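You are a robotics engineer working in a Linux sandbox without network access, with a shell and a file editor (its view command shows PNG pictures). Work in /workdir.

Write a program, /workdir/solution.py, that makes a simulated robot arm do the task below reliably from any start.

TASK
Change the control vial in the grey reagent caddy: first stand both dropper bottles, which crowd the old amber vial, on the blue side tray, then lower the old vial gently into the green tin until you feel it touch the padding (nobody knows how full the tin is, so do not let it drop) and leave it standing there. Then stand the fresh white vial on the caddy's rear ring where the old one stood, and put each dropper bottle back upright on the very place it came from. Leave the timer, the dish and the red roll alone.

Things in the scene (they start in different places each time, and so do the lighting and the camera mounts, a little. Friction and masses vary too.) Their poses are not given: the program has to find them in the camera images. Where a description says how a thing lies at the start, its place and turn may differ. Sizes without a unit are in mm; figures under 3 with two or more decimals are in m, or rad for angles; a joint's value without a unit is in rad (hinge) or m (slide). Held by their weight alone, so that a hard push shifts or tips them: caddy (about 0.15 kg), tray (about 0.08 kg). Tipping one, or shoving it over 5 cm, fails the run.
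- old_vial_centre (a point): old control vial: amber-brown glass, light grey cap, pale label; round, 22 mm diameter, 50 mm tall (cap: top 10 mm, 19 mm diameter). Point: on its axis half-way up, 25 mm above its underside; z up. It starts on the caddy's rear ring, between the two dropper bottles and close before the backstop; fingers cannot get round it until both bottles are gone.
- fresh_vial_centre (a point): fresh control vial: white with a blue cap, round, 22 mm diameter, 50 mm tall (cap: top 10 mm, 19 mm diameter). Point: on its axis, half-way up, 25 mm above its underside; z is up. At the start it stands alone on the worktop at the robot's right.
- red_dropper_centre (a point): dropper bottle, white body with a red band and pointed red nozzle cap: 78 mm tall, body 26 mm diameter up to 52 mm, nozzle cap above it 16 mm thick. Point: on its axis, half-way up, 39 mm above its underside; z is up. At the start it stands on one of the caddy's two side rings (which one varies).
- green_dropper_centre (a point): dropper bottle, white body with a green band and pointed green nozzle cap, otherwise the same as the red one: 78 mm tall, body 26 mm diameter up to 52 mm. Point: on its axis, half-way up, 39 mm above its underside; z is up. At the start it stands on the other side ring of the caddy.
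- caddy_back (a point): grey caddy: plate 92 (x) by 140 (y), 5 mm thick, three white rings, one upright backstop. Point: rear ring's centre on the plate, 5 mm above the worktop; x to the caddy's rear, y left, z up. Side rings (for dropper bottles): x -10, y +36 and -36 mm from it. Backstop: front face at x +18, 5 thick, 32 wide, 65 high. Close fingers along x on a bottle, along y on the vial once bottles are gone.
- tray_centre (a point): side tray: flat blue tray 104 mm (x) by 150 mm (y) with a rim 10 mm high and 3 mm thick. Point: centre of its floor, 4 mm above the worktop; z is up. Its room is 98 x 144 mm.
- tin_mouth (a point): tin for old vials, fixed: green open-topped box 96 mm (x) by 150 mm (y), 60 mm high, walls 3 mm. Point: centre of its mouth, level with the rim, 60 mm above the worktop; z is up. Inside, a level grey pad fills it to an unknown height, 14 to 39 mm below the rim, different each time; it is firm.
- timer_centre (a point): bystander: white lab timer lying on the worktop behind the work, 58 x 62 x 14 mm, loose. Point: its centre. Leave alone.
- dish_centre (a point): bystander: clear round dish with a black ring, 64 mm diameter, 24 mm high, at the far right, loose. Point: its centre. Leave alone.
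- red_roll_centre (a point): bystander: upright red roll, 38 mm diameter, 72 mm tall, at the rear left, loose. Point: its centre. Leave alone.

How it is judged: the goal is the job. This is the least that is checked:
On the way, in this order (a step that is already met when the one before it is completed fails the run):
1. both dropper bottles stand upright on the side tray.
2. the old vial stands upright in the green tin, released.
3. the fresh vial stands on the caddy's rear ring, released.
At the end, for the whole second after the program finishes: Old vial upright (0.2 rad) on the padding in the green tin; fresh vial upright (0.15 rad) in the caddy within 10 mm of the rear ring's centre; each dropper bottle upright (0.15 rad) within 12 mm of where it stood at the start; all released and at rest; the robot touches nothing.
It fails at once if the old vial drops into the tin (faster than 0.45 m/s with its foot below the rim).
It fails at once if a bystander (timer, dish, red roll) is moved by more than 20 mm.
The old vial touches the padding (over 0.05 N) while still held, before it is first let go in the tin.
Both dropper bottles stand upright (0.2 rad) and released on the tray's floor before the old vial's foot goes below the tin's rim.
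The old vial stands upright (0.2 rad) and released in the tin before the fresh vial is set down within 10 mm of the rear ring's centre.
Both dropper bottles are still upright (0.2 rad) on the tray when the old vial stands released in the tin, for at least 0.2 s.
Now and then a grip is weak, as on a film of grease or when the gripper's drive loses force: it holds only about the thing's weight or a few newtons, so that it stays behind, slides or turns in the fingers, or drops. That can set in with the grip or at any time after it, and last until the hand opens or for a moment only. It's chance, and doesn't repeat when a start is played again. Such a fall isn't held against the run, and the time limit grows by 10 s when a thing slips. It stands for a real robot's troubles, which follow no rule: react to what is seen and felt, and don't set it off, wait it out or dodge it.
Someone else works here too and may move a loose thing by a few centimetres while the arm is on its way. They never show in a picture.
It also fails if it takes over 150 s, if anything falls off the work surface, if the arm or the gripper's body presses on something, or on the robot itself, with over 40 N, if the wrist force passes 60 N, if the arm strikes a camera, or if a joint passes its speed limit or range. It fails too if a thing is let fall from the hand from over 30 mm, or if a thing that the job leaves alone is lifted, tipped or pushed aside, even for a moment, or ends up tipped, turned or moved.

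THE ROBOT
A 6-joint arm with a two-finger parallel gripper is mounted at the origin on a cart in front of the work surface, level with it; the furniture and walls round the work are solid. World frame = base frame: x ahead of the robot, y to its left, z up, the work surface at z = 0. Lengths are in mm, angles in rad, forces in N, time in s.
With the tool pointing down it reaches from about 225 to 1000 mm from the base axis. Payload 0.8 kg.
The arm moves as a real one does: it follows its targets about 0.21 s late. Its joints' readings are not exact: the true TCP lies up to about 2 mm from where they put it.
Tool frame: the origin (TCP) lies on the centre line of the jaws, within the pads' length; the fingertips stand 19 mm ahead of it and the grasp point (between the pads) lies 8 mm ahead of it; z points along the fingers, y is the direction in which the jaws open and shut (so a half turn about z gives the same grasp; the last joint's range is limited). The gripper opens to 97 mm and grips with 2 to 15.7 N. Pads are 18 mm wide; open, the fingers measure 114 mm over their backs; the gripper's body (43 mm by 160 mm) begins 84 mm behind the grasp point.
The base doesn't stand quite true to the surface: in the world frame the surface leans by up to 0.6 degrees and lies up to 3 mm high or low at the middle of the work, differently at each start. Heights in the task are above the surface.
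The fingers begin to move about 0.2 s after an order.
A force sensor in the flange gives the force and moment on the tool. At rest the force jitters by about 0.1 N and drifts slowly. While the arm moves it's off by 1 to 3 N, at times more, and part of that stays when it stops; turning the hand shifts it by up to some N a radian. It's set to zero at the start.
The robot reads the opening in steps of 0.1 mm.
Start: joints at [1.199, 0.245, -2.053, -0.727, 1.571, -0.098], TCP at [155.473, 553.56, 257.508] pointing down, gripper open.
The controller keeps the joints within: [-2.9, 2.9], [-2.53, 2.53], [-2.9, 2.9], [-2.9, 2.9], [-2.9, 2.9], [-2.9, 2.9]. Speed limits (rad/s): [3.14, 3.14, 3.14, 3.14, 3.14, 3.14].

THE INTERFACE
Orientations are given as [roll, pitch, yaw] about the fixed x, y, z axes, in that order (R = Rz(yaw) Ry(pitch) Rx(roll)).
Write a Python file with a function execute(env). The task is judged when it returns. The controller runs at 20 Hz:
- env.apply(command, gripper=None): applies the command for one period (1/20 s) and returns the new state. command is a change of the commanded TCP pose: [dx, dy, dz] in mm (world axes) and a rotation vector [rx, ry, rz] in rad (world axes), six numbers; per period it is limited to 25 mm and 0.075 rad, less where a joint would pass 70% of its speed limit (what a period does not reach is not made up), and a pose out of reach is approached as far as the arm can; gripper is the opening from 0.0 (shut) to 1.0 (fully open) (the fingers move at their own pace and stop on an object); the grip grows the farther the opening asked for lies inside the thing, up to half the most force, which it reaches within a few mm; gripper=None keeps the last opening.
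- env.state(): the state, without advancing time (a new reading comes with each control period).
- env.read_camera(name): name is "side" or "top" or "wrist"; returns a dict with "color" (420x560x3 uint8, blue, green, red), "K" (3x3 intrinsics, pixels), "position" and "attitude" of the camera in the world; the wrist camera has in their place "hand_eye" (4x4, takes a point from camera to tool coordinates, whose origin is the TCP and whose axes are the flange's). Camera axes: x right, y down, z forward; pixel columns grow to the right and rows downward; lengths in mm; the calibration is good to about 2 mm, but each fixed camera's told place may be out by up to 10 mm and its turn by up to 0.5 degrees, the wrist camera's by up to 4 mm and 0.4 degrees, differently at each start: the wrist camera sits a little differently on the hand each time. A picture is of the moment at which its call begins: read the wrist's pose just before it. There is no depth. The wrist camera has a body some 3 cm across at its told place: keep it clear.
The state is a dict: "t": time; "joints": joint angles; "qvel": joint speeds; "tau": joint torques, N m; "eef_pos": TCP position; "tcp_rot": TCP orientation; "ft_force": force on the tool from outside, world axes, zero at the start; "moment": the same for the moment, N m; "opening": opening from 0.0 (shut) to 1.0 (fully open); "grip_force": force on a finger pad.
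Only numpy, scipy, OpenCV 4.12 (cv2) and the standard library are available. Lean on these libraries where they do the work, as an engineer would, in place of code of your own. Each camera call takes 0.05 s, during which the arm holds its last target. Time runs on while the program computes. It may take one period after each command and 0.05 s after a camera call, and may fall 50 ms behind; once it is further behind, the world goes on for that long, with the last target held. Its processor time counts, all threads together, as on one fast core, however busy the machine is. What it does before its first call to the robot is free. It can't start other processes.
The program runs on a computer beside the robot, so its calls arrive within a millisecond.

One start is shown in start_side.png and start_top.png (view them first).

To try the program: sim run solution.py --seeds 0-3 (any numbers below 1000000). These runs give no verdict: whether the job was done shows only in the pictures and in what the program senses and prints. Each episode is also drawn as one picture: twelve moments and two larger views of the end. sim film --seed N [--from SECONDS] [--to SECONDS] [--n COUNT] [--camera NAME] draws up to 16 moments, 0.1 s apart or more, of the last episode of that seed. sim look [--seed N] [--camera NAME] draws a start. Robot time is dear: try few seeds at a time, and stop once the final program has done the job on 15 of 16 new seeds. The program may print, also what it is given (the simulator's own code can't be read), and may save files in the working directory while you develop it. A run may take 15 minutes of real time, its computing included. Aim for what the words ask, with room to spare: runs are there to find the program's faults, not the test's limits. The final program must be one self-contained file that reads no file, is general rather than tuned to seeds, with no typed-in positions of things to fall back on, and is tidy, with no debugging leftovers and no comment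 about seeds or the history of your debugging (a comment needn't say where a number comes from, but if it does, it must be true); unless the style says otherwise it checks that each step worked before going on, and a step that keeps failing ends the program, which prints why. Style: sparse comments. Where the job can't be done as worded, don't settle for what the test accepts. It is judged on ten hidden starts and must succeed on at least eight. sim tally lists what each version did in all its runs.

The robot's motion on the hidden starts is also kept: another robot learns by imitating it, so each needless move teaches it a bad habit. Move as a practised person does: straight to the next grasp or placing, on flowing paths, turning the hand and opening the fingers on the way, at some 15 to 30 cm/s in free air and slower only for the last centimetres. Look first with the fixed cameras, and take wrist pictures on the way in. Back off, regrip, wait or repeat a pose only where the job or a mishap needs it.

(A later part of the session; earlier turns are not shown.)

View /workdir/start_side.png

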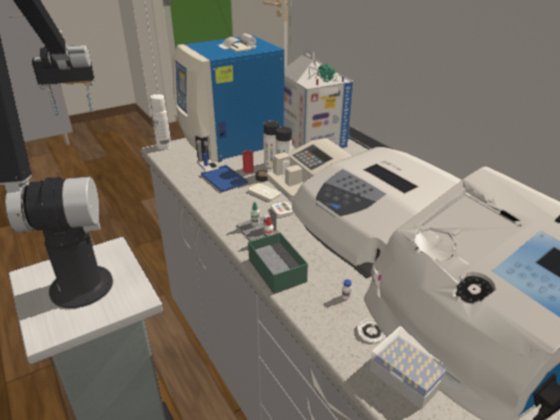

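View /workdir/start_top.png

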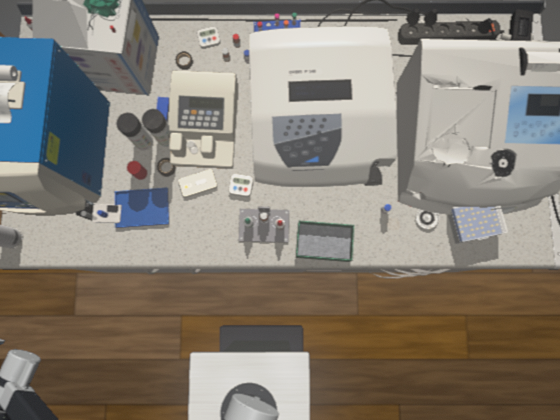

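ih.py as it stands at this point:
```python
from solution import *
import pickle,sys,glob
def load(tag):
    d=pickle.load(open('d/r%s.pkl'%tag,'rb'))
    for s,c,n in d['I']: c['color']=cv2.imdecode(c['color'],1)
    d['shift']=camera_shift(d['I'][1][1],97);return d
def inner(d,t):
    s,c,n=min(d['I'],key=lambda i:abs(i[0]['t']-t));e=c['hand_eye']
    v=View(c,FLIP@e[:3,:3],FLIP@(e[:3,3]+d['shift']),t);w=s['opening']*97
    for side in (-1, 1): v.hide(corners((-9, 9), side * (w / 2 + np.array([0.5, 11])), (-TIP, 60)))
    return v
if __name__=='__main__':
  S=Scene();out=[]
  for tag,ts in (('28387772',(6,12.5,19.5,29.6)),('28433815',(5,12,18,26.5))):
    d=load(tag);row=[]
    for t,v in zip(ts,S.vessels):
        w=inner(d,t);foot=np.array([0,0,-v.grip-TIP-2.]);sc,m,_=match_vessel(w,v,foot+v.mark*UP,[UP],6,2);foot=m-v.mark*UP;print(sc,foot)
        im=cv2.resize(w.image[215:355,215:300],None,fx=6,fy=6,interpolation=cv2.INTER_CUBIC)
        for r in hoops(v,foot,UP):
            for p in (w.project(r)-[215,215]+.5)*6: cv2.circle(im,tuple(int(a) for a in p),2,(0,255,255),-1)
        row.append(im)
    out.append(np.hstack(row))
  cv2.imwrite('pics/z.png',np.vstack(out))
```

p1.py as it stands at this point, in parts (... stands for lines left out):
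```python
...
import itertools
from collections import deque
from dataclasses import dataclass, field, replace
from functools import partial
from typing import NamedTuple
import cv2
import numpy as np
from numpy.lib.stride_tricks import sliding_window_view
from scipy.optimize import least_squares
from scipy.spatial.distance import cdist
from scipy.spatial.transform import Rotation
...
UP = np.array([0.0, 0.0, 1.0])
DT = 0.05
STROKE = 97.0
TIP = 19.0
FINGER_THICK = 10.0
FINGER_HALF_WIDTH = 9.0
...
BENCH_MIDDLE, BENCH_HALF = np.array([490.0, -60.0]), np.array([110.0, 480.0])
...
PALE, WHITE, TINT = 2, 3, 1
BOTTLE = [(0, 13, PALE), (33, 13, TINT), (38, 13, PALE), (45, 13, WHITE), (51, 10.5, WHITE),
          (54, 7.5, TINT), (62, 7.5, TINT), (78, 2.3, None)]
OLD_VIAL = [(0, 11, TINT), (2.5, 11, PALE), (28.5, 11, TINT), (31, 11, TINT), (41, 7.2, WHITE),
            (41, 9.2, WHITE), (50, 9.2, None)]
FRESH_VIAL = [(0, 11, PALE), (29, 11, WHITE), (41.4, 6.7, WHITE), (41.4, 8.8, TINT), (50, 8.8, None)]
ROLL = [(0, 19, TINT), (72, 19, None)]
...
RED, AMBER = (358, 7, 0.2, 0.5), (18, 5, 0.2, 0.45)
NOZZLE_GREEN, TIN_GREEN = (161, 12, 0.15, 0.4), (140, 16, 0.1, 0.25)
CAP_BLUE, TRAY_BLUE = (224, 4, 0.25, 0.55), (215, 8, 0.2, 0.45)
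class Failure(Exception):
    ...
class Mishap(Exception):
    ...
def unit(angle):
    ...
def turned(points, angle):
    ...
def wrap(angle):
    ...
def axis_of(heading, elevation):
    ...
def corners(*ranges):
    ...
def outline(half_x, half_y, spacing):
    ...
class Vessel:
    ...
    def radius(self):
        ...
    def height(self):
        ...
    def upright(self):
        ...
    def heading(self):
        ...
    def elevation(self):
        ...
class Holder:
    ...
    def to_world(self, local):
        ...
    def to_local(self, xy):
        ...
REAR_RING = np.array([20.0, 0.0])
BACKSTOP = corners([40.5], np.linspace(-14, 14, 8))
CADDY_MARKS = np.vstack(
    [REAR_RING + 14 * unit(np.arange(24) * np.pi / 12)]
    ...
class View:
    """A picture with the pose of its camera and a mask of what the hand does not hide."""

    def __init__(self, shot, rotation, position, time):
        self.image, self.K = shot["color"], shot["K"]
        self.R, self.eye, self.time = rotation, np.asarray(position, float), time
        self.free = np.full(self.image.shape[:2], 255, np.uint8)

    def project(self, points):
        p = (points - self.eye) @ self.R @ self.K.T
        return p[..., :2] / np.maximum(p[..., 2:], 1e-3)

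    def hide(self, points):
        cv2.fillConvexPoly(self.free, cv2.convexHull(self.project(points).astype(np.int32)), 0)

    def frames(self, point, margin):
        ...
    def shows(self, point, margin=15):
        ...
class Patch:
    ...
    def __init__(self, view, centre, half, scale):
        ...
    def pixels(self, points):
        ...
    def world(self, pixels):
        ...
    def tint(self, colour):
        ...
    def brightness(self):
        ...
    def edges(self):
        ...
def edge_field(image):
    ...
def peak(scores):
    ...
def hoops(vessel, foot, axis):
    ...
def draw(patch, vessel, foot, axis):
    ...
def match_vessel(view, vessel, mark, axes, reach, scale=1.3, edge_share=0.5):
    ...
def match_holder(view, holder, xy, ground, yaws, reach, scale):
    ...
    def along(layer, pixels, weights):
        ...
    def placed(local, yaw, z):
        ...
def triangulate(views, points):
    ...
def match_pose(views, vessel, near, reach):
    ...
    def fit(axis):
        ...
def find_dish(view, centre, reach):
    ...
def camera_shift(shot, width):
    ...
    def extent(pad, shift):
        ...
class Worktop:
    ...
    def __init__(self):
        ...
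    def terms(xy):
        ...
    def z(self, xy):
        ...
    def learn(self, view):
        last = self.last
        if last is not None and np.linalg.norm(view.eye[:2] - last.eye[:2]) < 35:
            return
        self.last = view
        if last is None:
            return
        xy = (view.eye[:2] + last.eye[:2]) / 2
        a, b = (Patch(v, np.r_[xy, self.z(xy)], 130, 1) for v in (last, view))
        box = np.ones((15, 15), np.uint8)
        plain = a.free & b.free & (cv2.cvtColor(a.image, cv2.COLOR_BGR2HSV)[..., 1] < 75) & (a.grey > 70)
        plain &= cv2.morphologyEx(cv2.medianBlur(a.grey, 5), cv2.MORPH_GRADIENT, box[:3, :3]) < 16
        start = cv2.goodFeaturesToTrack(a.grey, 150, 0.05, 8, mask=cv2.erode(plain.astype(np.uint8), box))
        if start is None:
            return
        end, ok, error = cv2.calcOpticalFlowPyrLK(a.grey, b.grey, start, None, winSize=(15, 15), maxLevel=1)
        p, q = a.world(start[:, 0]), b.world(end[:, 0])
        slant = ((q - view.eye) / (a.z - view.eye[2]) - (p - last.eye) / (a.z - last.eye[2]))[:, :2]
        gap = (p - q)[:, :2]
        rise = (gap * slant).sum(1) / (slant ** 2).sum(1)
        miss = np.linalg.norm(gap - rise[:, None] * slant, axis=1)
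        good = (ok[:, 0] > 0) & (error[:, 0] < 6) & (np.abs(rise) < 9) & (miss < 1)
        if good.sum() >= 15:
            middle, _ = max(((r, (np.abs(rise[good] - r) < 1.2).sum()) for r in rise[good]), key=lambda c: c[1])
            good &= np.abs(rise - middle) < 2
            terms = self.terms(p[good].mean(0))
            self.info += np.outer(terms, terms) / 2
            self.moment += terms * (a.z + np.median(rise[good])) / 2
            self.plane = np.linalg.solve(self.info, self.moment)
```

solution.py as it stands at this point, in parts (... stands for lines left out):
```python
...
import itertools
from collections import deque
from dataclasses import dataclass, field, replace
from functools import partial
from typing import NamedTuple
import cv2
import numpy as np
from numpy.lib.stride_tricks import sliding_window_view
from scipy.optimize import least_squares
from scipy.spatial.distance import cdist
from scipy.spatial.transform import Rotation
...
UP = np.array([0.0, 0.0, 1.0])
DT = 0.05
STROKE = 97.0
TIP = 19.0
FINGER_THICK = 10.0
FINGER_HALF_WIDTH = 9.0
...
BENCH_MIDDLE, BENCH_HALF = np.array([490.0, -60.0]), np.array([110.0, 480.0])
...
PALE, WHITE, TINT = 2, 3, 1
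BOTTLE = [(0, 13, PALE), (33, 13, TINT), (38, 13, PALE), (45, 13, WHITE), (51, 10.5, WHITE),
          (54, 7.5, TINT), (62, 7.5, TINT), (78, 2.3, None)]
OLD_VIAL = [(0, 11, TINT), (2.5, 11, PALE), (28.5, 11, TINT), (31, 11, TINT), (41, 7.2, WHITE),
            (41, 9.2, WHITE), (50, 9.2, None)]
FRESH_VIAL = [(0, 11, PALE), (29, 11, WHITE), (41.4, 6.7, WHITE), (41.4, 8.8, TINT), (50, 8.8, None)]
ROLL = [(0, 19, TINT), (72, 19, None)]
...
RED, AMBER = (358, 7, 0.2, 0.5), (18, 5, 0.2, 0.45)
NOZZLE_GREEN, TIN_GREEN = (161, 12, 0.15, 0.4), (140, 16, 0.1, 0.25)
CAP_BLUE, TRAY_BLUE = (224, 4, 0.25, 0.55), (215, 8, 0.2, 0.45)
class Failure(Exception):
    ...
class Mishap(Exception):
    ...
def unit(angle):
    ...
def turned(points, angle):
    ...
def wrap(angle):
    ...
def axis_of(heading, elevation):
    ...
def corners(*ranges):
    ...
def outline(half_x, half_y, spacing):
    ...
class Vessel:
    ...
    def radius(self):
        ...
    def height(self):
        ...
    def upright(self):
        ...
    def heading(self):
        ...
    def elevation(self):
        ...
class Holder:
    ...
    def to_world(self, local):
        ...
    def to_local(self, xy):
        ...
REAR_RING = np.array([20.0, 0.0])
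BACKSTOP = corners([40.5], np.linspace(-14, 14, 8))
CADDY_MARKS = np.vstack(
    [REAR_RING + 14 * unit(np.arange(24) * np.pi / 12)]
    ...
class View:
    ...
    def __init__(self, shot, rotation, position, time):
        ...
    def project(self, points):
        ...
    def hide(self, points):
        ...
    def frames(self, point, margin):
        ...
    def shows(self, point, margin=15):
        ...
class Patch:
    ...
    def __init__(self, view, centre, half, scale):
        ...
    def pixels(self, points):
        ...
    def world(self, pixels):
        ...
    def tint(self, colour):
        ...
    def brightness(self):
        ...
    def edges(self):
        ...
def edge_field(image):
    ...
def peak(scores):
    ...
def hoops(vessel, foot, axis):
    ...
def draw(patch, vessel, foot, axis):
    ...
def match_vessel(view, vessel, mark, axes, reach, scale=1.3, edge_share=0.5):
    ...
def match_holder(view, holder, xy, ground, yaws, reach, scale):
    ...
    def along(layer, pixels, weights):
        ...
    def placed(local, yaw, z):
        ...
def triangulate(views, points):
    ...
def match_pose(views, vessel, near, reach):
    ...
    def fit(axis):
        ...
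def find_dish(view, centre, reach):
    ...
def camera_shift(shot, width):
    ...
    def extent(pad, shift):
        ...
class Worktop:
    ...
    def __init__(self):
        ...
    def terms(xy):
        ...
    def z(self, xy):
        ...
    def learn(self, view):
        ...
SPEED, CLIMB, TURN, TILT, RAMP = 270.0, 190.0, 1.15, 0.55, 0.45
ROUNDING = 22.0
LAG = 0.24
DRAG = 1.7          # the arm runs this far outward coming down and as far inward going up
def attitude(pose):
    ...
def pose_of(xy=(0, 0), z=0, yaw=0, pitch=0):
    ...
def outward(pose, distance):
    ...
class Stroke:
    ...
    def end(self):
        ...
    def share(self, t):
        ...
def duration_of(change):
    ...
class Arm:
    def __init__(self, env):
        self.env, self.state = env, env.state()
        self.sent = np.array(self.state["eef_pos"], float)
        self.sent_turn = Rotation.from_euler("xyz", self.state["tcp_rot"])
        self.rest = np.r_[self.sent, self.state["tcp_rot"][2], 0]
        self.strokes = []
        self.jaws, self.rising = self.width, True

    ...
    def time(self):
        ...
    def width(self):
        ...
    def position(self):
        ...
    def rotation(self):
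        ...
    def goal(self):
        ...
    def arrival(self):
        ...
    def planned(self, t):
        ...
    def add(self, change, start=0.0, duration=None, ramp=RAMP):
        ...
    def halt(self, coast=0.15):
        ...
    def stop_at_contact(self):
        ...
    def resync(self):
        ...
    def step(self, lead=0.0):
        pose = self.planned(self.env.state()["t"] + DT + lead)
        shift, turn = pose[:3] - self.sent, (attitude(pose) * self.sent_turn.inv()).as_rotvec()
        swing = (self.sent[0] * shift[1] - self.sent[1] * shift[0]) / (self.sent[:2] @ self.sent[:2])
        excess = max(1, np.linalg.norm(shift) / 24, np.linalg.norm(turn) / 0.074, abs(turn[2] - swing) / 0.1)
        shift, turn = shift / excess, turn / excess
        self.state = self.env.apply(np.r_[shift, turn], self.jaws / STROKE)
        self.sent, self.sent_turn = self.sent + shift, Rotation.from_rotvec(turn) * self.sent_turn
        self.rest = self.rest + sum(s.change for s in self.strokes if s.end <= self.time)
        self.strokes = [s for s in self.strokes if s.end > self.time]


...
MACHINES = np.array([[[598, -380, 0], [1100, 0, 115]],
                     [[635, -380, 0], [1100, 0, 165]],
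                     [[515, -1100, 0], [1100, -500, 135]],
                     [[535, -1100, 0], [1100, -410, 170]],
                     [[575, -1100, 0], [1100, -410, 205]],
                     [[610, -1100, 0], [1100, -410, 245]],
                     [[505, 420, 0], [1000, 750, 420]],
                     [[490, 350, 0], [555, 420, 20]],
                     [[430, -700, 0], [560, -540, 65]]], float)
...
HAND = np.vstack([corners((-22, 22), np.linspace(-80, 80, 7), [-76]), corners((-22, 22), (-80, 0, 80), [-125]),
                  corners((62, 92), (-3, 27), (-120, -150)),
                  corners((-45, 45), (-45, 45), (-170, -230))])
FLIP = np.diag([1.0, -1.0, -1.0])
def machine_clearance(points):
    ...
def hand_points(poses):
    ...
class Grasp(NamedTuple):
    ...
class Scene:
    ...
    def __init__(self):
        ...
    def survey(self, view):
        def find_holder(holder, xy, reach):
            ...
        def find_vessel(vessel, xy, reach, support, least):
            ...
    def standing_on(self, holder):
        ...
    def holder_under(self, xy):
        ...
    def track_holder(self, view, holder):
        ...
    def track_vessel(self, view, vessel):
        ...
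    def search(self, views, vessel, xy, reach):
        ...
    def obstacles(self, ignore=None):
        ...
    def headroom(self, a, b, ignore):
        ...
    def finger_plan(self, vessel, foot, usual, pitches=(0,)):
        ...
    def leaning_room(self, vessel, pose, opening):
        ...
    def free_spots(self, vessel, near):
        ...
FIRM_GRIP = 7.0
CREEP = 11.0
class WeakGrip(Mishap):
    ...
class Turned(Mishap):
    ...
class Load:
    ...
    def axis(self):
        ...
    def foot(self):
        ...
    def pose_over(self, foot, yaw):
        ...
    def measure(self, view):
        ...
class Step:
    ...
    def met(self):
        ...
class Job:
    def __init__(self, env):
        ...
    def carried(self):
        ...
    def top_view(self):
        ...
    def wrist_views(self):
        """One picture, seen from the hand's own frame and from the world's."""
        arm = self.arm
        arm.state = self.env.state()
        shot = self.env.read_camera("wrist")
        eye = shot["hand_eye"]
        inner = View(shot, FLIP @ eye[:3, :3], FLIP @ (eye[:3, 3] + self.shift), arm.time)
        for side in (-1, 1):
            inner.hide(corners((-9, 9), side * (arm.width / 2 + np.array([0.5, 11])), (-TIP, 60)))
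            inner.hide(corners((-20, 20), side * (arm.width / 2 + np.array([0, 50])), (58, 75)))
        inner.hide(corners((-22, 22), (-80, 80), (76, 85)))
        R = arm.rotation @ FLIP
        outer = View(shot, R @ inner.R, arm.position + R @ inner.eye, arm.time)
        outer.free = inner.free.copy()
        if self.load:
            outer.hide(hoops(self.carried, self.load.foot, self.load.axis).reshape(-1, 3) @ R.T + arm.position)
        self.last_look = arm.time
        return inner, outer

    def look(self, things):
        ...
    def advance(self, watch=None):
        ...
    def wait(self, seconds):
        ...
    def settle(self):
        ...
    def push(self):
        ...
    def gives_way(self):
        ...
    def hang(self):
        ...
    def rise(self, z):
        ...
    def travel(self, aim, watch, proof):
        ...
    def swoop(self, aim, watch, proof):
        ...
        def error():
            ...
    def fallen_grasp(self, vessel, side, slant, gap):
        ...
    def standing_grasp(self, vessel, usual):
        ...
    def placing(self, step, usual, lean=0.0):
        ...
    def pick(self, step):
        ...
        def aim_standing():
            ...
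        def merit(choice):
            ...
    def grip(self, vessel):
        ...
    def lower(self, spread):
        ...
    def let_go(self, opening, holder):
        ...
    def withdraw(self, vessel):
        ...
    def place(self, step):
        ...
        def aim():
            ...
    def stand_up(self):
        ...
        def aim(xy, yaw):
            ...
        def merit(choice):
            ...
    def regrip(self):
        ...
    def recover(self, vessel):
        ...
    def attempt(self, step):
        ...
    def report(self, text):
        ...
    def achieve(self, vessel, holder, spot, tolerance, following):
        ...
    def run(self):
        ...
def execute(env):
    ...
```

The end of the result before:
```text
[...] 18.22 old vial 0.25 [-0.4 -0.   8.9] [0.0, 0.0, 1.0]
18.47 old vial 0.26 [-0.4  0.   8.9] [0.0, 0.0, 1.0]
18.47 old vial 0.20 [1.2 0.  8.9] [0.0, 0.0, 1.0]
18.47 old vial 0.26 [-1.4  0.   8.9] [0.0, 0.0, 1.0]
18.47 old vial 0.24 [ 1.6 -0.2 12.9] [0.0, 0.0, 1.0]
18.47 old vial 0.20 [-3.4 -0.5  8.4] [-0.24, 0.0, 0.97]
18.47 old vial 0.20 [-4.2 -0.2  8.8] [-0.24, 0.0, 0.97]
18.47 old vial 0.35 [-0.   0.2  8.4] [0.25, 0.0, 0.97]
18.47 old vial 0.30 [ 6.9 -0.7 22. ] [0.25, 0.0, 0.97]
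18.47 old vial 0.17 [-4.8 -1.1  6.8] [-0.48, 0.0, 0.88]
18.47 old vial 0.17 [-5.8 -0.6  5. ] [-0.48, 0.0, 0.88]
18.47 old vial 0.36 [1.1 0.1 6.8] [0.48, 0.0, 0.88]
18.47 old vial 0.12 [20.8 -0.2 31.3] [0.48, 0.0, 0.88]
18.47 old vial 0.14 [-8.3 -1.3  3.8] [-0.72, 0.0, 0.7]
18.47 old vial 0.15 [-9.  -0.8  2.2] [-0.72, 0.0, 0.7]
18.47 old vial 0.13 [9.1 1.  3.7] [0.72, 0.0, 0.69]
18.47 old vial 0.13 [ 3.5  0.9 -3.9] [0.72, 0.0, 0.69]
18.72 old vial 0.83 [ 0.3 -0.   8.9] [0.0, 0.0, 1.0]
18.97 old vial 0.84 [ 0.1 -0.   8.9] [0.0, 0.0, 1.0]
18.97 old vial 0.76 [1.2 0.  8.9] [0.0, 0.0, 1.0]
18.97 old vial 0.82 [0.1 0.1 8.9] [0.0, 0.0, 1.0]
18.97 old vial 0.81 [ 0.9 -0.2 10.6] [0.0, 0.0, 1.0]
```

```bash
cd /workdir; cat > t4.py <<'E'
from ih import *
np.set_printoptions(precision=1,suppress=True,linewidth=200)
def outer(d,t):
    s,c,n=min(d['I'],key=lambda i:abs(i[0]['t']-t));v=inner(d,t);R=Rotation.from_euler('xyz',s['tcp_rot']).as_matrix()@FLIP
    v.R,v.eye=R@v.R,s['eef_pos']+R@v.eye;v.free[355:]=0;return v
for tag in sys.argv[1:]:
  d=load(tag);W=Worktop();print(tag,d['shift'])
  for s,c,n in d['I'][2:]:
    if s['t']>19: break
    i0,m0=W.info.copy(),W.moment.copy();W.learn(outer(d,s['t']));di=W.info-i0
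    if di[2,2]: print('%.1f'%s['t'],s['eef_pos'],di[2,:2]/di[2,2]+BENCH_MIDDLE,'%.1f'%((W.moment-m0)[2]/di[2,2]),W.plane*[1000,1000,1])
E
python3 t4.py 29892195 28736545; sim run devdrop.py --seeds 11,12,14,15
```

```text
29892195 [0.4 3.7 2.6]
1.7 [279.7 278.8 211.2] [409.  338.3] 2.4 [-0.3  1.6  1.4]
10.2 [ 489.5 -232.5  136.4] [ 534.5 -104.2] 4.3 [ 0.7 -1.5  3.3]
28736545 [0.8 0.  1.3]
1.2 [285.1 449.7 217. ] [403.3 521.8] -1.4 [ 0.2 -1.  -0.6]
1.5 [337.2 406.6 198.1] [431.  502.5] -0.8 [ 0.2 -0.9 -0.5]
4.5 [491.8 223.7 149.9] [549.1 311.1] 0.5 [ 1.2 -1.5  0.2]
4.7 [486.1 158.3 151.1] [525.6 284.2] 0.1 [ 1.4 -1.7  0.4]
5.0 [480.1  91.4 151.2] [511.  213.8] -0.6 [ 1.3 -1.3  0.1]
8.4 [466.9 160.  136.8] [517.3 202.3] -0.4 [ 1.3 -1.2  0.1]
8.7 [468.8 206.1 129.1] [539.8 272.2] 0.3 [ 1.5 -1.3  0.2]
10.9 [467.3 163.3 149.1] [511.5 301.5] -0.6 [ 1.5 -1.3  0.1]
11.1 [461.1 111.9 149.3] [517.8 220.2] -0.3 [ 1.5 -1.2  0.1]
14.6 [491.7 203.3 137. ] [556.1 228.8] 0.2 [ 1.6 -1.3  0.2]
18.3 [508.1 186.8 147.8] [579.8 244.7] 2.1 [ 3.  -1.5  0.4]
18.6 [509.  120.9 148.6] [593.8 154.6] 0.5 [ 3.  -1.6  0.4]
18.8 [510.   53.2 148.6] [600.  115.9] 0.6 [ 3.1 -1.7  0.5]
seed 11: ran (43.1 s, 0.2 s of it while the program computed)
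  peaks (forces smoothed over 0.04 s; joint_speed as a share of its limit): {'wrist_N': 14.16, 'joint_speed': 0.36}
  printed:
    drop plan (4, 1.4)
       floor 2.8 open 42 yaw 1.26 err [-0.7  0.3] spot [ 0. 28.]
      7.8 s: the green bottle stands at the tray
       floor 3.2 open 42 yaw 1.26 err [-0.3  0.3] spot [  0. -28.]
     14.4 s: the red bottle stands at the tray
       floor 43.6 open 38 yaw 0.67 err [0.6 0.1] spot [0. 0.]
     20.4 s: the old vial stands at the tin
       floor 8.8 open 34 yaw -0.31 err [-0.9 -0.3] spot [20.  0.]
     27.9 s: the fresh vial stands at the caddy
       floor 5.4 open 42 yaw 0.35 err [-0.4  0.5] spot [  9.3 -35. ]
     34.4 s: the red bottle stands at the caddy
       floor 5.8 open 42 yaw 1.19 err [-0.6  0.5] spot [ 7.4 37.9]
     40.9 s: the green bottle stands at the caddy
    tag 30024370
seed 12: ran (11.18 s, 0.78 s of it while the program computed)
  peaks (forces smoothed over 0.04 s; joint_speed as a share of its limit): {'wrist_N': 5.51, 'joint_speed': 0.24}
  printed:
    drop plan (1, 1.2)
      6.3 s: the red bottle slid out of the fingers
    Traceback (most recent call last):
      File "/workdir/devdrop.py", line 1181, in attempt
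        return self.place(step)
               ~~~~~~~~~~^^^^^^
      File "/workdir/devdrop.py", line 1091, in place
        self.travel(aim, [holder] + scene.standing_on(holder), holder)
        ~~~~~~~~~~~^^^^^^^^^^^^^^^^^^^^^^^^^^^^^^^^^^^^^^^^^^^^^^^^^^^
      File "/workdir/devdrop.py", line 904, in travel
        if not any(self.swoop(aim, watch, proof) for _ in range(3)):
               ~~~^^^^^^^^^^^^^^^^^^^^^^^^^^^^^^^^^^^^^^^^^^^^^^^^^
      File "/workdir/devdrop.py", line 904, in <genexpr>
        if not any(self.swoop(aim, watch, proof) for _ in range(3)):
                   ~~~~~~~~~~^^^^^^^^^^^^^^^^^^^
      File "/workdir/devdrop.py", line 932, in swoop
        looked = self.advance(watch)
      File "/workdir/devdrop.py", line 865, in advance
        raise Mishap(f"the {self.carried.name} slid out of the fingers")
    program.Mishap: the red bottle slid out of the fingers
    
    During handling of the above exception, another exception occurred:
    
    Traceback (most recent call last):
      File "/workdir/devdrop.py", line 1254, in execute
        try:_ex(r)
            ~~~^^^
      File "/workdir/devdrop.py", line 1232, in execute
        Job(env).run()
        ~~~~~~~~~~~~^^
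      File "/workdir/devdrop.py", line 1221, in run
        self.achieve(first, tray, (0, middle + far), 65, second)
        ~~~~~~~~~~~~^^^^^^^^^^^^^^^^^^^^^^^^^^^^^^^^^^^^^^^^^^^^
      File "/workdir/devdrop.py", line 1206, in achieve
        self.attempt(step)
        ~~~~~~~~~~~~^^^^^^
      File "/workdir/devdrop.py", line 1194, in attempt
        self.recover(vessel)
        ~~~~~~~~~~~~^^^^^^^^
      File "/workdir/devdrop.py", line 1163, in recover
        if scene.search(views, vessel, centre, 130):
           ~~~~~~~~~~~~^^^^^^^^^^^^^^^^^^^^^^^^^^^^
      File "/workdir/devdrop.py", line 1285, in _s
        r=_se(self,view,v,*a);print('   %.2f search'%view.time,v.name,r,v.foot,v.axis,v.floor);return r
                                                     ^^^^^^^^^
    AttributeError: 'list' object has no attribute 'time'
    
    tag 29926505
seed 14: ran (32.52 s, 0.77 s of it while the program computed)
  peaks (forces smoothed over 0.04 s; joint_speed as a share of its limit): {'wrist_N': 14.7, 'joint_speed': 0.47}
  printed:
    drop plan (4, 1.1)
       floor 5.1 open 42 yaw 2.00 err [-0.3  0.3] spot [  0. -28.]
      7.7 s: the green bottle stands at the tray
       floor 4.4 open 42 yaw 1.12 err [-0.4  0.3] spot [ 0. 28.]
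     14.4 s: the red bottle stands at the tray
       floor 26.7 open 38 yaw 0.14 err [-0.4  0.9] spot [0. 0.]
     23.9 s: the old vial stands at the tin
     27.7 s: the fresh vial slid out of the fingers
    Traceback (most recent call last):
      File "/workdir/devdrop.py", line 1181, in attempt
        return self.place(step)
               ~~~~~~~~~~^^^^^^
      File "/workdir/devdrop.py", line 1091, in place
        self.travel(aim, [holder] + scene.standing_on(holder), holder)
        ~~~~~~~~~~~^^^^^^^^^^^^^^^^^^^^^^^^^^^^^^^^^^^^^^^^^^^^^^^^^^^
      File "/workdir/devdrop.py", line 904, in travel
        if not any(self.swoop(aim, watch, proof) for _ in range(3)):
               ~~~^^^^^^^^^^^^^^^^^^^^^^^^^^^^^^^^^^^^^^^^^^^^^^^^^
      File "/workdir/devdrop.py", line 904, in <genexpr>
        if not any(self.swoop(aim, watch, proof) for _ in range(3)):
                   ~~~~~~~~~~^^^^^^^^^^^^^^^^^^^
      File "/workdir/devdrop.py", line 932, in swoop
        looked = self.advance(watch)
      File "/workdir/devdrop.py", line 865, in advance
        raise Mishap(f"the {self.carried.name} slid out of the fingers")
    program.Mishap: the fresh vial slid out of the fingers
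    
    During handling of the above exception, another exception occurred:
    
    Traceback (most recent call last):
      File "/workdir/devdrop.py", line 1254, in execute
        try:_ex(r)
            ~~~^^^
      File "/workdir/devdrop.py", line 1232, in execute
        Job(env).run()
        ~~~~~~~~~~~~^^
      File "/workdir/devdrop.py", line 1224, in run
        self.achieve(scene.fresh, caddy, REAR_RING, 6.5, None)
        ~~~~~~~~~~~~^^^^^^^^^^^^^^^^^^^^^^^^^^^^^^^^^^^^^^^^^^
      File "/workdir/devdrop.py", line 1206, in achieve
        self.attempt(step)
        ~~~~~~~~~~~~^^^^^^
      File "/workdir/devdrop.py", line 1194, in attempt
        self.recover(vessel)
        ~~~~~~~~~~~~^^^^^^^^
      File "/workdir/devdrop.py", line 1163, in recover
        if scene.search(views, vessel, centre, 130):
           ~~~~~~~~~~~~^^^^^^^^^^^^^^^^^^^^^^^^^^^^
      File "/workdir/devdrop.py", line 1285, in _s
        r=_se(self,view,v,*a);print('   %.2f search'%view.time,v.name,r,v.foot,v.axis,v.floor);return r
                                                     ^^^^^^^^^
    AttributeError: 'list' object has no attribute 'time'
    
    tag 29952639
seed 15: ran (24.97 s, 0.77 s of it while the program computed)
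  peaks (forces smoothed over 0.04 s; joint_speed as a share of its limit): {'wrist_N': 13.22, 'joint_speed': 0.3}
  printed:
    drop plan (3, 1.6)
       floor 5.8 open 42 yaw 1.72 err [-0.   0.3] spot [ 0. 28.]
      8.5 s: the red bottle stands at the tray
       floor 7.5 open 42 yaw 1.65 err [-0.4  0.6] spot [  0. -28.]
     15.3 s: the green bottle stands at the tray
     20.1 s: the old vial slid out of the fingers
    Traceback (most recent call last):
      File "/workdir/devdrop.py", line 1181, in attempt
        return self.place(step)
               ~~~~~~~~~~^^^^^^
      File "/workdir/devdrop.py", line 1091, in place
        self.travel(aim, [holder] + scene.standing_on(holder), holder)
        ~~~~~~~~~~~^^^^^^^^^^^^^^^^^^^^^^^^^^^^^^^^^^^^^^^^^^^^^^^^^^^
      File "/workdir/devdrop.py", line 904, in travel
        if not any(self.swoop(aim, watch, proof) for _ in range(3)):
               ~~~^^^^^^^^^^^^^^^^^^^^^^^^^^^^^^^^^^^^^^^^^^^^^^^^^
      File "/workdir/devdrop.py", line 904, in <genexpr>
        if not any(self.swoop(aim, watch, proof) for _ in range(3)):
                   ~~~~~~~~~~^^^^^^^^^^^^^^^^^^^
      File "/workdir/devdrop.py", line 932, in swoop
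        looked = self.advance(watch)
      File "/workdir/devdrop.py", line 865, in advance
        raise Mishap(f"the {self.carried.name} slid out of the fingers")
    program.Mishap: the old vial slid out of the fingers
    
    During handling of the above exception, another exception occurred:
    
    Traceback (most recent call last):
      File "/workdir/devdrop.py", line 1254, in execute
        try:_ex(r)
            ~~~^^^
      File "/workdir/devdrop.py", line 1232, in execute
        Job(env).run()
        ~~~~~~~~~~~~^^
      File "/workdir/devdrop.py", line 1223, in run
        self.achieve(scene.old, scene.tin, (0, 0), 65, scene.fresh)
        ~~~~~~~~~~~~^^^^^^^^^^^^^^^^^^^^^^^^^^^^^^^^^^^^^^^^^^^^^^^
      File "/workdir/devdrop.py", line 1206, in achieve
        self.attempt(step)
        ~~~~~~~~~~~~^^^^^^
      File "/workdir/devdrop.py", line 1194, in attempt
        self.recover(vessel)
        ~~~~~~~~~~~~^^^^^^^^
      File "/workdir/devdrop.py", line 1163, in recover
        if scene.search(views, vessel, centre, 130):
           ~~~~~~~~~~~~^^^^^^^^^^^^^^^^^^^^^^^^^^^^
      File "/workdir/devdrop.py", line 1285, in _s
        r=_se(self,view,v,*a);print('   %.2f search'%view.time,v.name,r,v.foot,v.axis,v.floor);return r
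                                                     ^^^^^^^^^
    AttributeError: 'list' object has no attribute 'time'
    
    tag 29993243
seed 11 drawn, picture: /workdir/pics/film_37_11.png
seed 12 drawn, picture: /workdir/pics/film_37_12.png
seed 14 drawn, picture: /workdir/pics/film_37_14.png
seed 15 drawn, picture: /workdir/pics/film_37_15.png
4 run
```

```bash
cd /workdir; cat > b.sh <<'E'
cat p1.py p2.py > solution.py; cat solution.py rec.py > dev.py; cat dev.py drop.py > devdrop.py
E
cat > t5.py <<'E'
from ih import *
np.set_printoptions(precision=1,suppress=True,linewidth=200)
def outer(d,t):
    s,c,n=min(d['I'],key=lambda i:abs(i[0]['t']-t));v=inner(d,t);R=Rotation.from_euler('xyz',s['tcp_rot']).as_matrix()@FLIP
    v.R,v.eye=R@v.R,s['eef_pos']+R@v.eye;v.free[355:]=0;return v
if sys.argv[1]=='v':
  d=load('29892195');ims=[]
  for t in (2.2,2.7,3.2,6.2,6.5,9.5):
    v=outer(d,t);a=Patch(v,np.r_[v.eye[:2],0],130,1);box=np.ones((15,15),'u1')
    m1=cv2.cvtColor(a.image, cv2.COLOR_BGR2HSV)[..., 1] < 75;m2=cv2.morphologyEx(cv2.medianBlur(a.grey, 5), cv2.MORPH_GRADIENT, box[:3, :3]) < 16
    ims.append(np.vstack([a.image,np.dstack([m1,m2,a.grey>70]).astype('u1')*255]));print(np.median(a.grey))
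  cv2.imwrite('pics/z.png',np.hstack(ims))
else:
 for tag in sys.argv[1:]:
  d=load(tag);W=Worktop();o=[];S=[]
  for s,c,n in d['I'][2:]:
    if s['t']>30: break
    i0,m0=W.info.copy(),W.moment.copy();W.learn(outer(d,s['t']));di=W.info-i0
    if di[2,2]: S.append(np.r_[s['t'],di[2]/di[2,2],(W.moment-m0)[2]/di[2,2]])
  S=np.array(S);print(tag,len(S),(S[:,0]<3.5).sum(),W.plane*[1000,1000,1],'rms %.1f max %.1f'%((S[:,1:4]@W.plane-S[:,4]).std(),abs(S[:,1:4]@W.plane-S[:,4]).max()))
E
python3 t5.py v; python3 t5.py 29892195 28736545 28757623 28757709 28759439 28858721 28921860 28941867 28850732 30024370
```

View /workdir/pics/z.png

```text
85.0
103.0
126.0
185.0
151.0
179.0
29892195 2 1 [ 0.7 -1.5  3.3] rms 0.6 max 0.9
28736545 29 2 [ 6.3  2.  -0.8] rms 0.6 max 1.8
28757623 22 3 [-0.4 -1.5  4.1] rms 0.3 max 0.7
28757709 24 2 [-0.5  6.5  1.3] rms 0.3 max 0.7
28759439 28 3 [-3.1  1.2  3.6] rms 0.6 max 2.3
28858721 25 4 [2.1 7.  2.8] rms 0.5 max 1.0
28921860 22 5 [1.  0.4 2.2] rms 1.7 max 4.5
28941867 30 5 [-2.4 -5.5  1.7] rms 2.1 max 5.4
28850732 26 5 [-0.9  3.3  3.6] rms 0.5 max 1.6
30024370 24 4 [ 5.  -3.5 -0.5] rms 2.9 max 6.6
```

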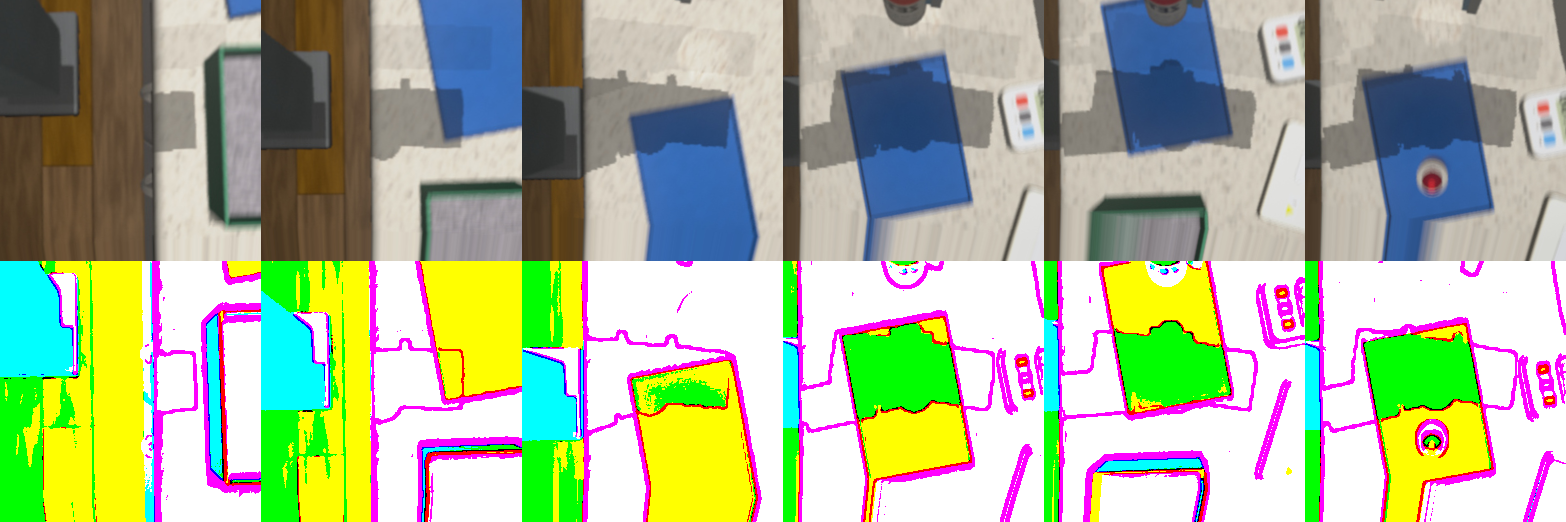

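```bash
cd /workdir; sed -i "s/if s\['t'\]>19/if s['t']>41/; s/print('%.1f'%s\['t'\],s\['eef_pos'\],/print('%.1f'%s['t'],s['eef_pos'],'%.1f'%s['tcp_rot'][2],/" t4.py; python3 t4.py 30024370; python3 - <<'E'
import pickle,numpy as np
np.set_printoptions(precision=1,suppress=True,linewidth=200)
for tag in ('29892195','30024370','28941867'):
    d=pickle.load(open('d/r%s.pkl'%tag,'rb'));t=np.array([s['t'] for s,c,g in d['L']]);p=np.array([s['eef_pos'] for s,c,g in d['L']]);v=np.gradient(p,t,axis=0);print(tag)
    for T,n,r in d['LOG']:
        if n=='caddy' and r[0]>.45 and 0<T<18: i=np.argmin(abs(t-T));print('%.1f'%T,p[i],v[i],'%.2f'%r[0],r[1])
E
```

```text
30024370 [ 4.  -1.  -1.2]
1.5 [268.3 348.9 214.1] 1.3 [404.8 404.7] -3.1 [ 0.4 -2.2 -1.7]
1.7 [300.5 289.4 201.4] 1.3 [424.8 372. ] -4.1 [ 0.3 -2.5 -2.2]
2.2 [365.3 170.9 179.7] 1.3 [442.8 277.6] -2.4 [ 0.4 -2.7 -1.9]
2.5 [392.9 110.8 164.5] 1.3 [433.3 215.1] -2.0 [ 0.4 -3.1 -1.6]
5.8 [464.  180.  140.7] 1.3 [508.5 193.2] 1.0 [ 2.6 -4.9 -0.3]
9.1 [465.7  18.4 135.5] 1.3 [516.6  63.2] -1.6 [ 2.3 -4.1 -0.6]
9.3 [462.6 -45.2 135.5] 1.3 [503.5  44.3] 0.0 [ 2.4 -4.9 -0.3]
12.0 [462.6  33.7 149.7] 1.3 [501.8  49.3] -2.8 [ 2.2 -3.7 -0.8]
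12.3 [465.6  98.7 153.4] 1.3 [519.6  62.3] -0.9 [ 2.3 -3.9 -0.7]
12.5 [467.7 140.3 145.4] 1.3 [522.9 136.8] 5.6 [ 5.2 -4.4  0.1]
15.4 [454.1  32.  134. ] 1.3 [516.   81.2] -1.9 [ 4.9 -4.  -0.1]
15.7 [445.3 -20.6 133.6] 1.3 [496.5  41.7] 3.8 [ 4.5 -5.8  0.6]
17.8 [441.6 -66.7 120. ] 1.2 [493.5  18.3] -5.7 [ 5.4 -3.1 -0.4]
18.1 [ 447.2 -125.   127. ] 1.0 [513.4 -50.2] -5.7 [ 5.8 -0.  -1.4]
18.3 [ 452.5 -190.3  128.3] 0.8 [ 523.  -137.9] -1.2 [ 5.8 -0.  -1.4]
21.7 [ 485.6 -412.2  147. ] 0.3 [ 543.2 -366.8] 0.6 [ 5.5 -1.3 -1.1]
23.2 [ 496.3 -493.9   33.1] 0.2 [ 501.3 -383.8] 5.2 [ 2.7 -4.7 -0.3]
25.0 [ 490.8 -333.5  164.1] -0.0 [ 546.2 -373.4] -0.7 [ 2.6 -3.9 -0.5]
25.2 [ 487.3 -265.8  163.9] -0.1 [ 551.2 -332.2] -0.4 [ 2.5 -3.6 -0.6]
25.5 [ 483.7 -198.   163.7] -0.2 [ 559.7 -274.7] 0.0 [ 2.5 -3.5 -0.6]
25.7 [ 480.1 -130.3  163.4] -0.2 [ 572.  -144.1] -0.1 [ 2.5 -3.5 -0.6]
26.0 [476.7 -74.7 163.4] -0.3 [ 569.3 -111.1] 6.0 [ 5.5 -3.6 -0.4]
28.6 [472.  -11.5 131.2] -0.2 [ 534.7 -104.5] -2.3 [ 5.2 -3.5 -0.5]
28.9 [470.9  33.8 131.8] -0.2 [540.5   5.5] -1.0 [ 5.  -3.5 -0.5]
32.3 [460.8 -35.4 151. ] 0.3 [532.2  -3.2] -0.3 [ 5.  -3.5 -0.5]
32.6 [459.7 -77.2 147.9] 0.3 [520.6 -10.8] 7.0 [ 5.8 -3.4 -0.2]
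35.4 [462.6  33.2 133.7] 0.5 [517.5  -6.2] -1.0 [ 5.7 -3.4 -0.3]
35.6 [466.3 101.1 137.6] 0.6 [518.8  59.6] -1.8 [ 5.5 -3.5 -0.3]
35.9 [468.8 166.3 137.7] 0.7 [518.9 204.9] -1.1 [ 5.5 -3.5 -0.3]
36.1 [469.5 201.8 128.8] 0.8 [482.5 258.9] 7.1 [ 5.9 -1.9 -0.1]
38.6 [476.5  75.4 139.6] 1.0 [552.8  97.7] -1.2 [ 5.4 -2.  -0.1]
38.8 [477.9  14.6 139.7] 1.1 [536.8  66.9] 2.0 [ 6.  -1.8 -0.1]
29892195
3.5 [ 464.9 -143.1  141.7] [  69.1 -160.5  -28.2] 0.51 [ 475.7 -216. ]
3.7 [ 475.9 -167.2  135.8] [ 21.3 -57.8 -35.7] 0.56 [ 475.1 -214.9]
4.0 [ 479.9 -177.2  116.7] [  22.2  -22.4 -126.2] 0.54 [ 475.4 -214. ]
9.7 [ 490.9 -119.9  137.7] [  -1.8 -271.5    4. ] 0.46 [ 474.7 -216.9]
10.2 [ 489.5 -232.5  136.4] [  -4.2 -111.5  -33.8] 0.54 [ 476.2 -215.7]
10.5 [ 489.3 -246.   117. ] [  13.6  -23.9 -115.3] 0.52 [ 476.6 -215. ]
16.8 [ 464.6 -205.5  131.9] [  4.8 -54.  -91.8] 0.55 [ 475.5 -214. ]
30024370
2.7 [424.1  52.1 151.7] [ 127.3 -232.6  -48.5] 0.61 [461.7 -53.1]
3.0 [452.9   2.5 140.3] [ 113.3 -141.7  -48.7] 0.66 [462.2 -52.4]
3.2 [474.  -16.6 119.5] [  36.8  -24.8 -134.2] 0.67 [461.7 -50.8]
9.1 [465.7  18.4 135.5] [  -9.3 -272.     0.1] 0.65 [461.1 -53.7]
9.3 [462.6 -45.2 135.5] [ -19.  -213.3    1. ] 0.79 [461.5 -53.2]
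9.6 [461.2 -80.2 130.8] [ 11.3 -70.6 -84. ] 0.97 [461.9 -51.9]
15.4 [454.1  32.  134. ] [ -41.  -258.     0.7] 0.64 [460.4 -53.4]
15.7 [445.3 -20.6 133.6] [ -20.4 -138.9   -7.1] 0.94 [461.1 -52.4]
15.9 [442.8 -38.4 118.6] [  -4.2  -22.8 -135.2] 0.97 [461.2 -50.8]
28941867
3.2 [465.  -77.3 148.4] [ 121.5 -235.7  -36. ] 0.47 [ 485.  -189.1]
3.5 [ 486.9 -126.1  139.9] [  29.8 -137.7  -29. ] 0.63 [ 485.1 -186.2]
3.7 [ 485.3 -144.   135.2] [ -2.4 -24.8  -5.9] 0.68 [ 484.9 -186. ]
4.0 [ 486.7 -146.8  135. ] [ 9.5 -5.6 -0.3] 0.64 [ 485.  -185.9]
4.2 [ 489.2 -147.9  130.8] [ 16.4  -7.1 -53.6] 0.53 [ 484.7 -185.6]
12.4 [ 476.5 -143.   144.8] [  15.9 -266.2  -13.4] 0.55 [ 484.6 -186.9]
12.7 [ 479.7 -200.3  141.1] [   8.8 -163.6  -32.6] 0.59 [ 484.9 -187. ]
12.9 [ 482.4 -222.6  120.3] [  12.2  -34.5 -136.4] 0.67 [ 485.  -186.5]
```

```bash
cd /workdir; python3 - <<'E'
def rep(a,b):
    global s
    assert s.count(a)==1,a
    s=s.replace(a,b)
s=open('p1.py').read()
rep("np.uint8)\n\n    def project","np.uint8)\n        self.velocity = np.zeros(3)\n\n    def project")
rep("winSize=(15, 15), maxLevel=1)","winSize=(15, 15), maxLevel=1,\n                                                  minEigThreshold=2e-5)")
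rep("good.sum() >= 15","good.sum() >= 12")
rep('''            self.info += np.outer(terms, terms) / 2
            self.moment += terms * (a.z + np.median(rise[good])) / 2
''','''            # Smear shifts a picture along the motion, which cancels only at equal velocities.
            variance = 1.5 + (0.01 * np.linalg.norm(view.velocity - last.velocity)) ** 2 / (slant ** 2).sum(1).mean()
            self.info += np.outer(terms, terms) / variance
            self.moment += terms * (a.z + np.median(rise[good])) / variance
''')
rep("150, 0.05, 8,","150, 0.02, 8,")
open('p1.py','w').write(s)
s=open('p2.py').read()
rep("        outer.free = inner.free.copy()\n","        outer.free, outer.velocity = inner.free.copy(), arm.velocity\n")
rep("        self.jaws, self.rising = self.width, True\n","        self.jaws, self.rising, self.velocity = self.width, True, np.zeros(3)\n")
rep('''        pose = self.planned(self.env.state()["t"] + DT + lead)
''','''        self.state = self.env.state()
        before, pose = self.position.copy(), self.planned(self.time + DT + lead)
''')
rep("        self.sent, self.sent_turn = self.sent + shift","        self.velocity = (self.position - before) / DT\n        self.sent, self.sent_turn = self.sent + shift")
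open('p2.py','w').write(s)
s=open('t5.py').read()
s=s.replace("v.free[355:]=0;return v","v.free[355:]=0;T=np.array([a['t'] for a,_,_ in d['L']]);v.velocity=np.gradient(np.array([a['eef_pos'] for a,_,_ in d['L']]),T,axis=0)[np.argmin(abs(T-t))];return v")
s=s.replace("/di[2,2]])\n","/di[2,2],di[2,2],W.z(np.array([480.,0]))])\n").replace("'rms %.1f max %.1f'%((S[:,1:4]@W.plane-S[:,4]).std(),abs(S[:,1:4]@W.plane-S[:,4]).max())","'wrms %.1f'%np.sqrt(np.average((S[:,1:4]@W.plane-S[:,4])**2,weights=S[:,5])),S[::4,6]")
open('t5.py','w').write(s)
E
sh b.sh; python3 t5.py 29892195 28736545 28757623 28921860 28941867 30024370; grep -n "search'" devdrop.py
```

```text
29892195 8 2 [ 1.9 -4.6  1.3] wrms 1.6 [ 0.1 -0.4]
28736545 30 2 [ 4.8  1.3 -0.7] wrms 0.5 [-0.8 -0.2 -0.1  0.3  0.2 -0.4 -0.7 -0.7]
28757623 26 4 [-0.6 -1.4  4.2] wrms 0.3 [1.8 3.3 3.6 3.8 3.8 4.1 4.1]
28921860 26 5 [ 0.2 -0.8  2.4] wrms 0.8 [1.  1.4 1.6 1.4 1.9 2.3 2.3]
28941867 32 6 [-2.5 -3.2  1.3] wrms 0.9 [-0.2  0.6  0.7  1.   0.9  1.   1.   1.1]
30024370 25 4 [-1.2 -3.6 -1.6] wrms 1.4 [-1.7 -1.7 -1.7 -1.7 -1.4 -1.6 -1.8]
1291:    r=_se(self,view,v,*a);print('   %.2f search'%view[1].time,v.name,r,v.foot,v.axis,v.floor);return r
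```

```bash
cd /workdir; sim run devdrop.py --seeds 12,14,15,16
```

```text
seed 12: ran (47.31 s, 4.56 s of it while the program computed)
  peaks (forces smoothed over 0.04 s; joint_speed as a share of its limit): {'wrist_N': 18.14, 'joint_speed': 0.37}
  printed:
    drop plan (1, 1.2)
      6.3 s: the red bottle slid out of the fingers
       9.12 search red bottle True [496.3  73.5  47.9] [0.1 0.9 0.5] 46.0
     12.1 s: the fingers missed the red bottle
       15.86 search red bottle True [501.   73.7  47.7] [0.  0.9 0.5] 46.0
     18.8 s: the fingers missed the red bottle
       22.53 search red bottle True [496.5  74.   48. ] [0.1 0.9 0.5] 46.0
     25.5 s: the fingers missed the red bottle
       29.23 search red bottle True [500.3  74.2  47.8] [0.  0.9 0.5] 46.0
     33.1 s: the fingers missed the red bottle
       37.23 search red bottle True [500.3  74.1  47.8] [0.  0.9 0.5] 46.0
     41.0 s: the fingers missed the red bottle
       45.10 search red bottle True [500.3  74.   47.8] [0.  0.9 0.5] 46.0
    Stopped: the red bottle does not get to the tray
    tag 30164178
seed 14: ran (52.78 s, 0.68 s of it while the program computed)
  peaks (forces smoothed over 0.04 s; joint_speed as a share of its limit): {'wrist_N': 12.74, 'joint_speed': 0.47}
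  printed:
    drop plan (4, 1.1)
       floor 5.4 open 42 yaw 2.00 err [-0.5  0.3] spot [  0. -28.]
      7.7 s: the green bottle stands at the tray
       floor 4.5 open 42 yaw 1.12 err [-0.8  0.3] spot [ 0. 28.]
     14.3 s: the red bottle stands at the tray
       floor 26.7 open 38 yaw 0.14 err [-0.5  1. ] spot [0. 0.]
     23.8 s: the old vial stands at the tin
       27.28 in hand 55.0 0.25
     27.6 s: the fresh vial slid out of the fingers
       30.38 search fresh vial True [ 504.5 -275.1   28.6] [0. 0. 1.] 26.470018627351728
       floor 5.0 open 38 yaw 0.18 err [-0.5  0.1] spot [20.  0.]
     36.9 s: the fresh vial stands at the caddy
       floor 5.0 open 42 yaw 0.32 err [-0.4  0.2] spot [ -5.3 -32.8]
     43.5 s: the red bottle stands at the caddy
       floor 5.0 open 42 yaw 0.32 err [-0.4  0.1] spot [-14.5  31. ]
     50.6 s: the green bottle stands at the caddy
    tag 30191929
seed 15: ran (70.0 s, 1.5 s of it while the program computed)
  peaks (forces smoothed over 0.04 s; joint_speed as a share of its limit): {'wrist_N': 12.93, 'joint_speed': 0.52}
  printed:
    drop plan (3, 1.6)
       floor 5.8 open 42 yaw 1.72 err [-0.   0.3] spot [ 0. 28.]
      8.5 s: the red bottle stands at the tray
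       floor 6.1 open 42 yaw 1.65 err [-0.4  0.4] spot [  0. -28.]
     15.4 s: the green bottle stands at the tray
     20.2 s: the old vial slid out of the fingers
       23.07 search old vial False [ 465.4 -214.3    4.2] [0. 0. 1.] 5
       24.93 search old vial True [455.4  71.8   7.2] [0.1 1.  0.3] 4.0
     27.7 s: the old vial leans in the fingers
       27.95 in hand 28.7 0.99
     27.9 s: the grip on the old vial is weak
     29.4 s: the old vial leans in the fingers
       29.70 in hand 28.9 0.99
     29.7 s: the grip on the old vial is weak
     30.8 s: the old vial leans in the fingers
       31.05 in hand 29.0 0.99
     31.1 s: the grip on the old vial is weak
     32.1 s: the old vial leans in the fingers
       floor -1.9 open 38 yaw 1.62 err [ -27.5 -325.4] spot [0. 0.]
       floor 40.4 open 38 yaw 1.62 err [-0.6  0. ] spot [0. 0.]
     46.8 s: the old vial stands at the tin
       floor 5.5 open 38 yaw 0.12 err [-0.2  0.6] spot [20.  0.]
     54.5 s: the fresh vial stands at the caddy
       floor 4.3 open 42 yaw 0.82 err [-0.6  0.9] spot [ 10.1 -34.5]
     60.7 s: the green bottle stands at the caddy
       floor 4.3 open 42 yaw 1.66 err [-0.8  0.4] spot [ 9.8 36. ]
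     67.7 s: the red bottle stands at the caddy
    tag 30367137
seed 16: ran (65.12 s, 2.12 s of it while the program computed)
  peaks (forces smoothed over 0.04 s; joint_speed as a share of its limit): {'wrist_N': 12.71, 'joint_speed': 0.5}; upsets: ['tray was moved 20 mm at 2.1 s']
  printed:
    drop plan (2, 1.2)
       floor 2.3 open 42 yaw 1.61 err [-0.6  0.5] spot [ 0. 28.]
      9.0 s: the red bottle is not standing where it was put
       11.46 search red bottle True [508.7  78.    9.4] [0. 0. 1.] 4.0
     11.5 s: the red bottle stands at the tray
     16.0 s: the green bottle slid out of the fingers
       18.96 search green bottle True [496.7 -11.3  20.2] [0.2 1.  0. ] 4.0
       18.96 search old vial True [ 472.3 -194.2    9.5] [0. 0. 1.] 5.0
     21.5 s: the green bottle leans in the fingers
       floor -2.0 open 42 yaw 0.81 err [-92.7 -51.9] spot [  0. -28.]
       floor 3.4 open 42 yaw 0.67 err [-0.5  0.5] spot [  0. -28.]
     36.1 s: the green bottle stands at the tray
       floor 43.8 open 38 yaw 0.67 err [-0.4  0.1] spot [0. 0.]
     43.6 s: the old vial stands at the tin
       floor 4.8 open 38 yaw -0.07 err [-0.2  0.7] spot [20.  0.]
     50.9 s: the fresh vial stands at the caddy
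       floor 5.2 open 42 yaw -0.07 err [-0.4  0.5] spot [-17.3 -19.7]
     56.8 s: the green bottle stands at the caddy
       floor 5.2 open 42 yaw -0.73 err [-0.5  0.4] spot [10.1 37.2]
     62.9 s: the red bottle stands at the caddy
    tag 30249049
seed 12 drawn, picture: /workdir/pics/film_41_12.png
seed 14 drawn, picture: /workdir/pics/film_41_14.png
seed 15 drawn, picture: /workdir/pics/film_41_15.png
seed 16 drawn, picture: /workdir/pics/film_41_16.png
4 run
```

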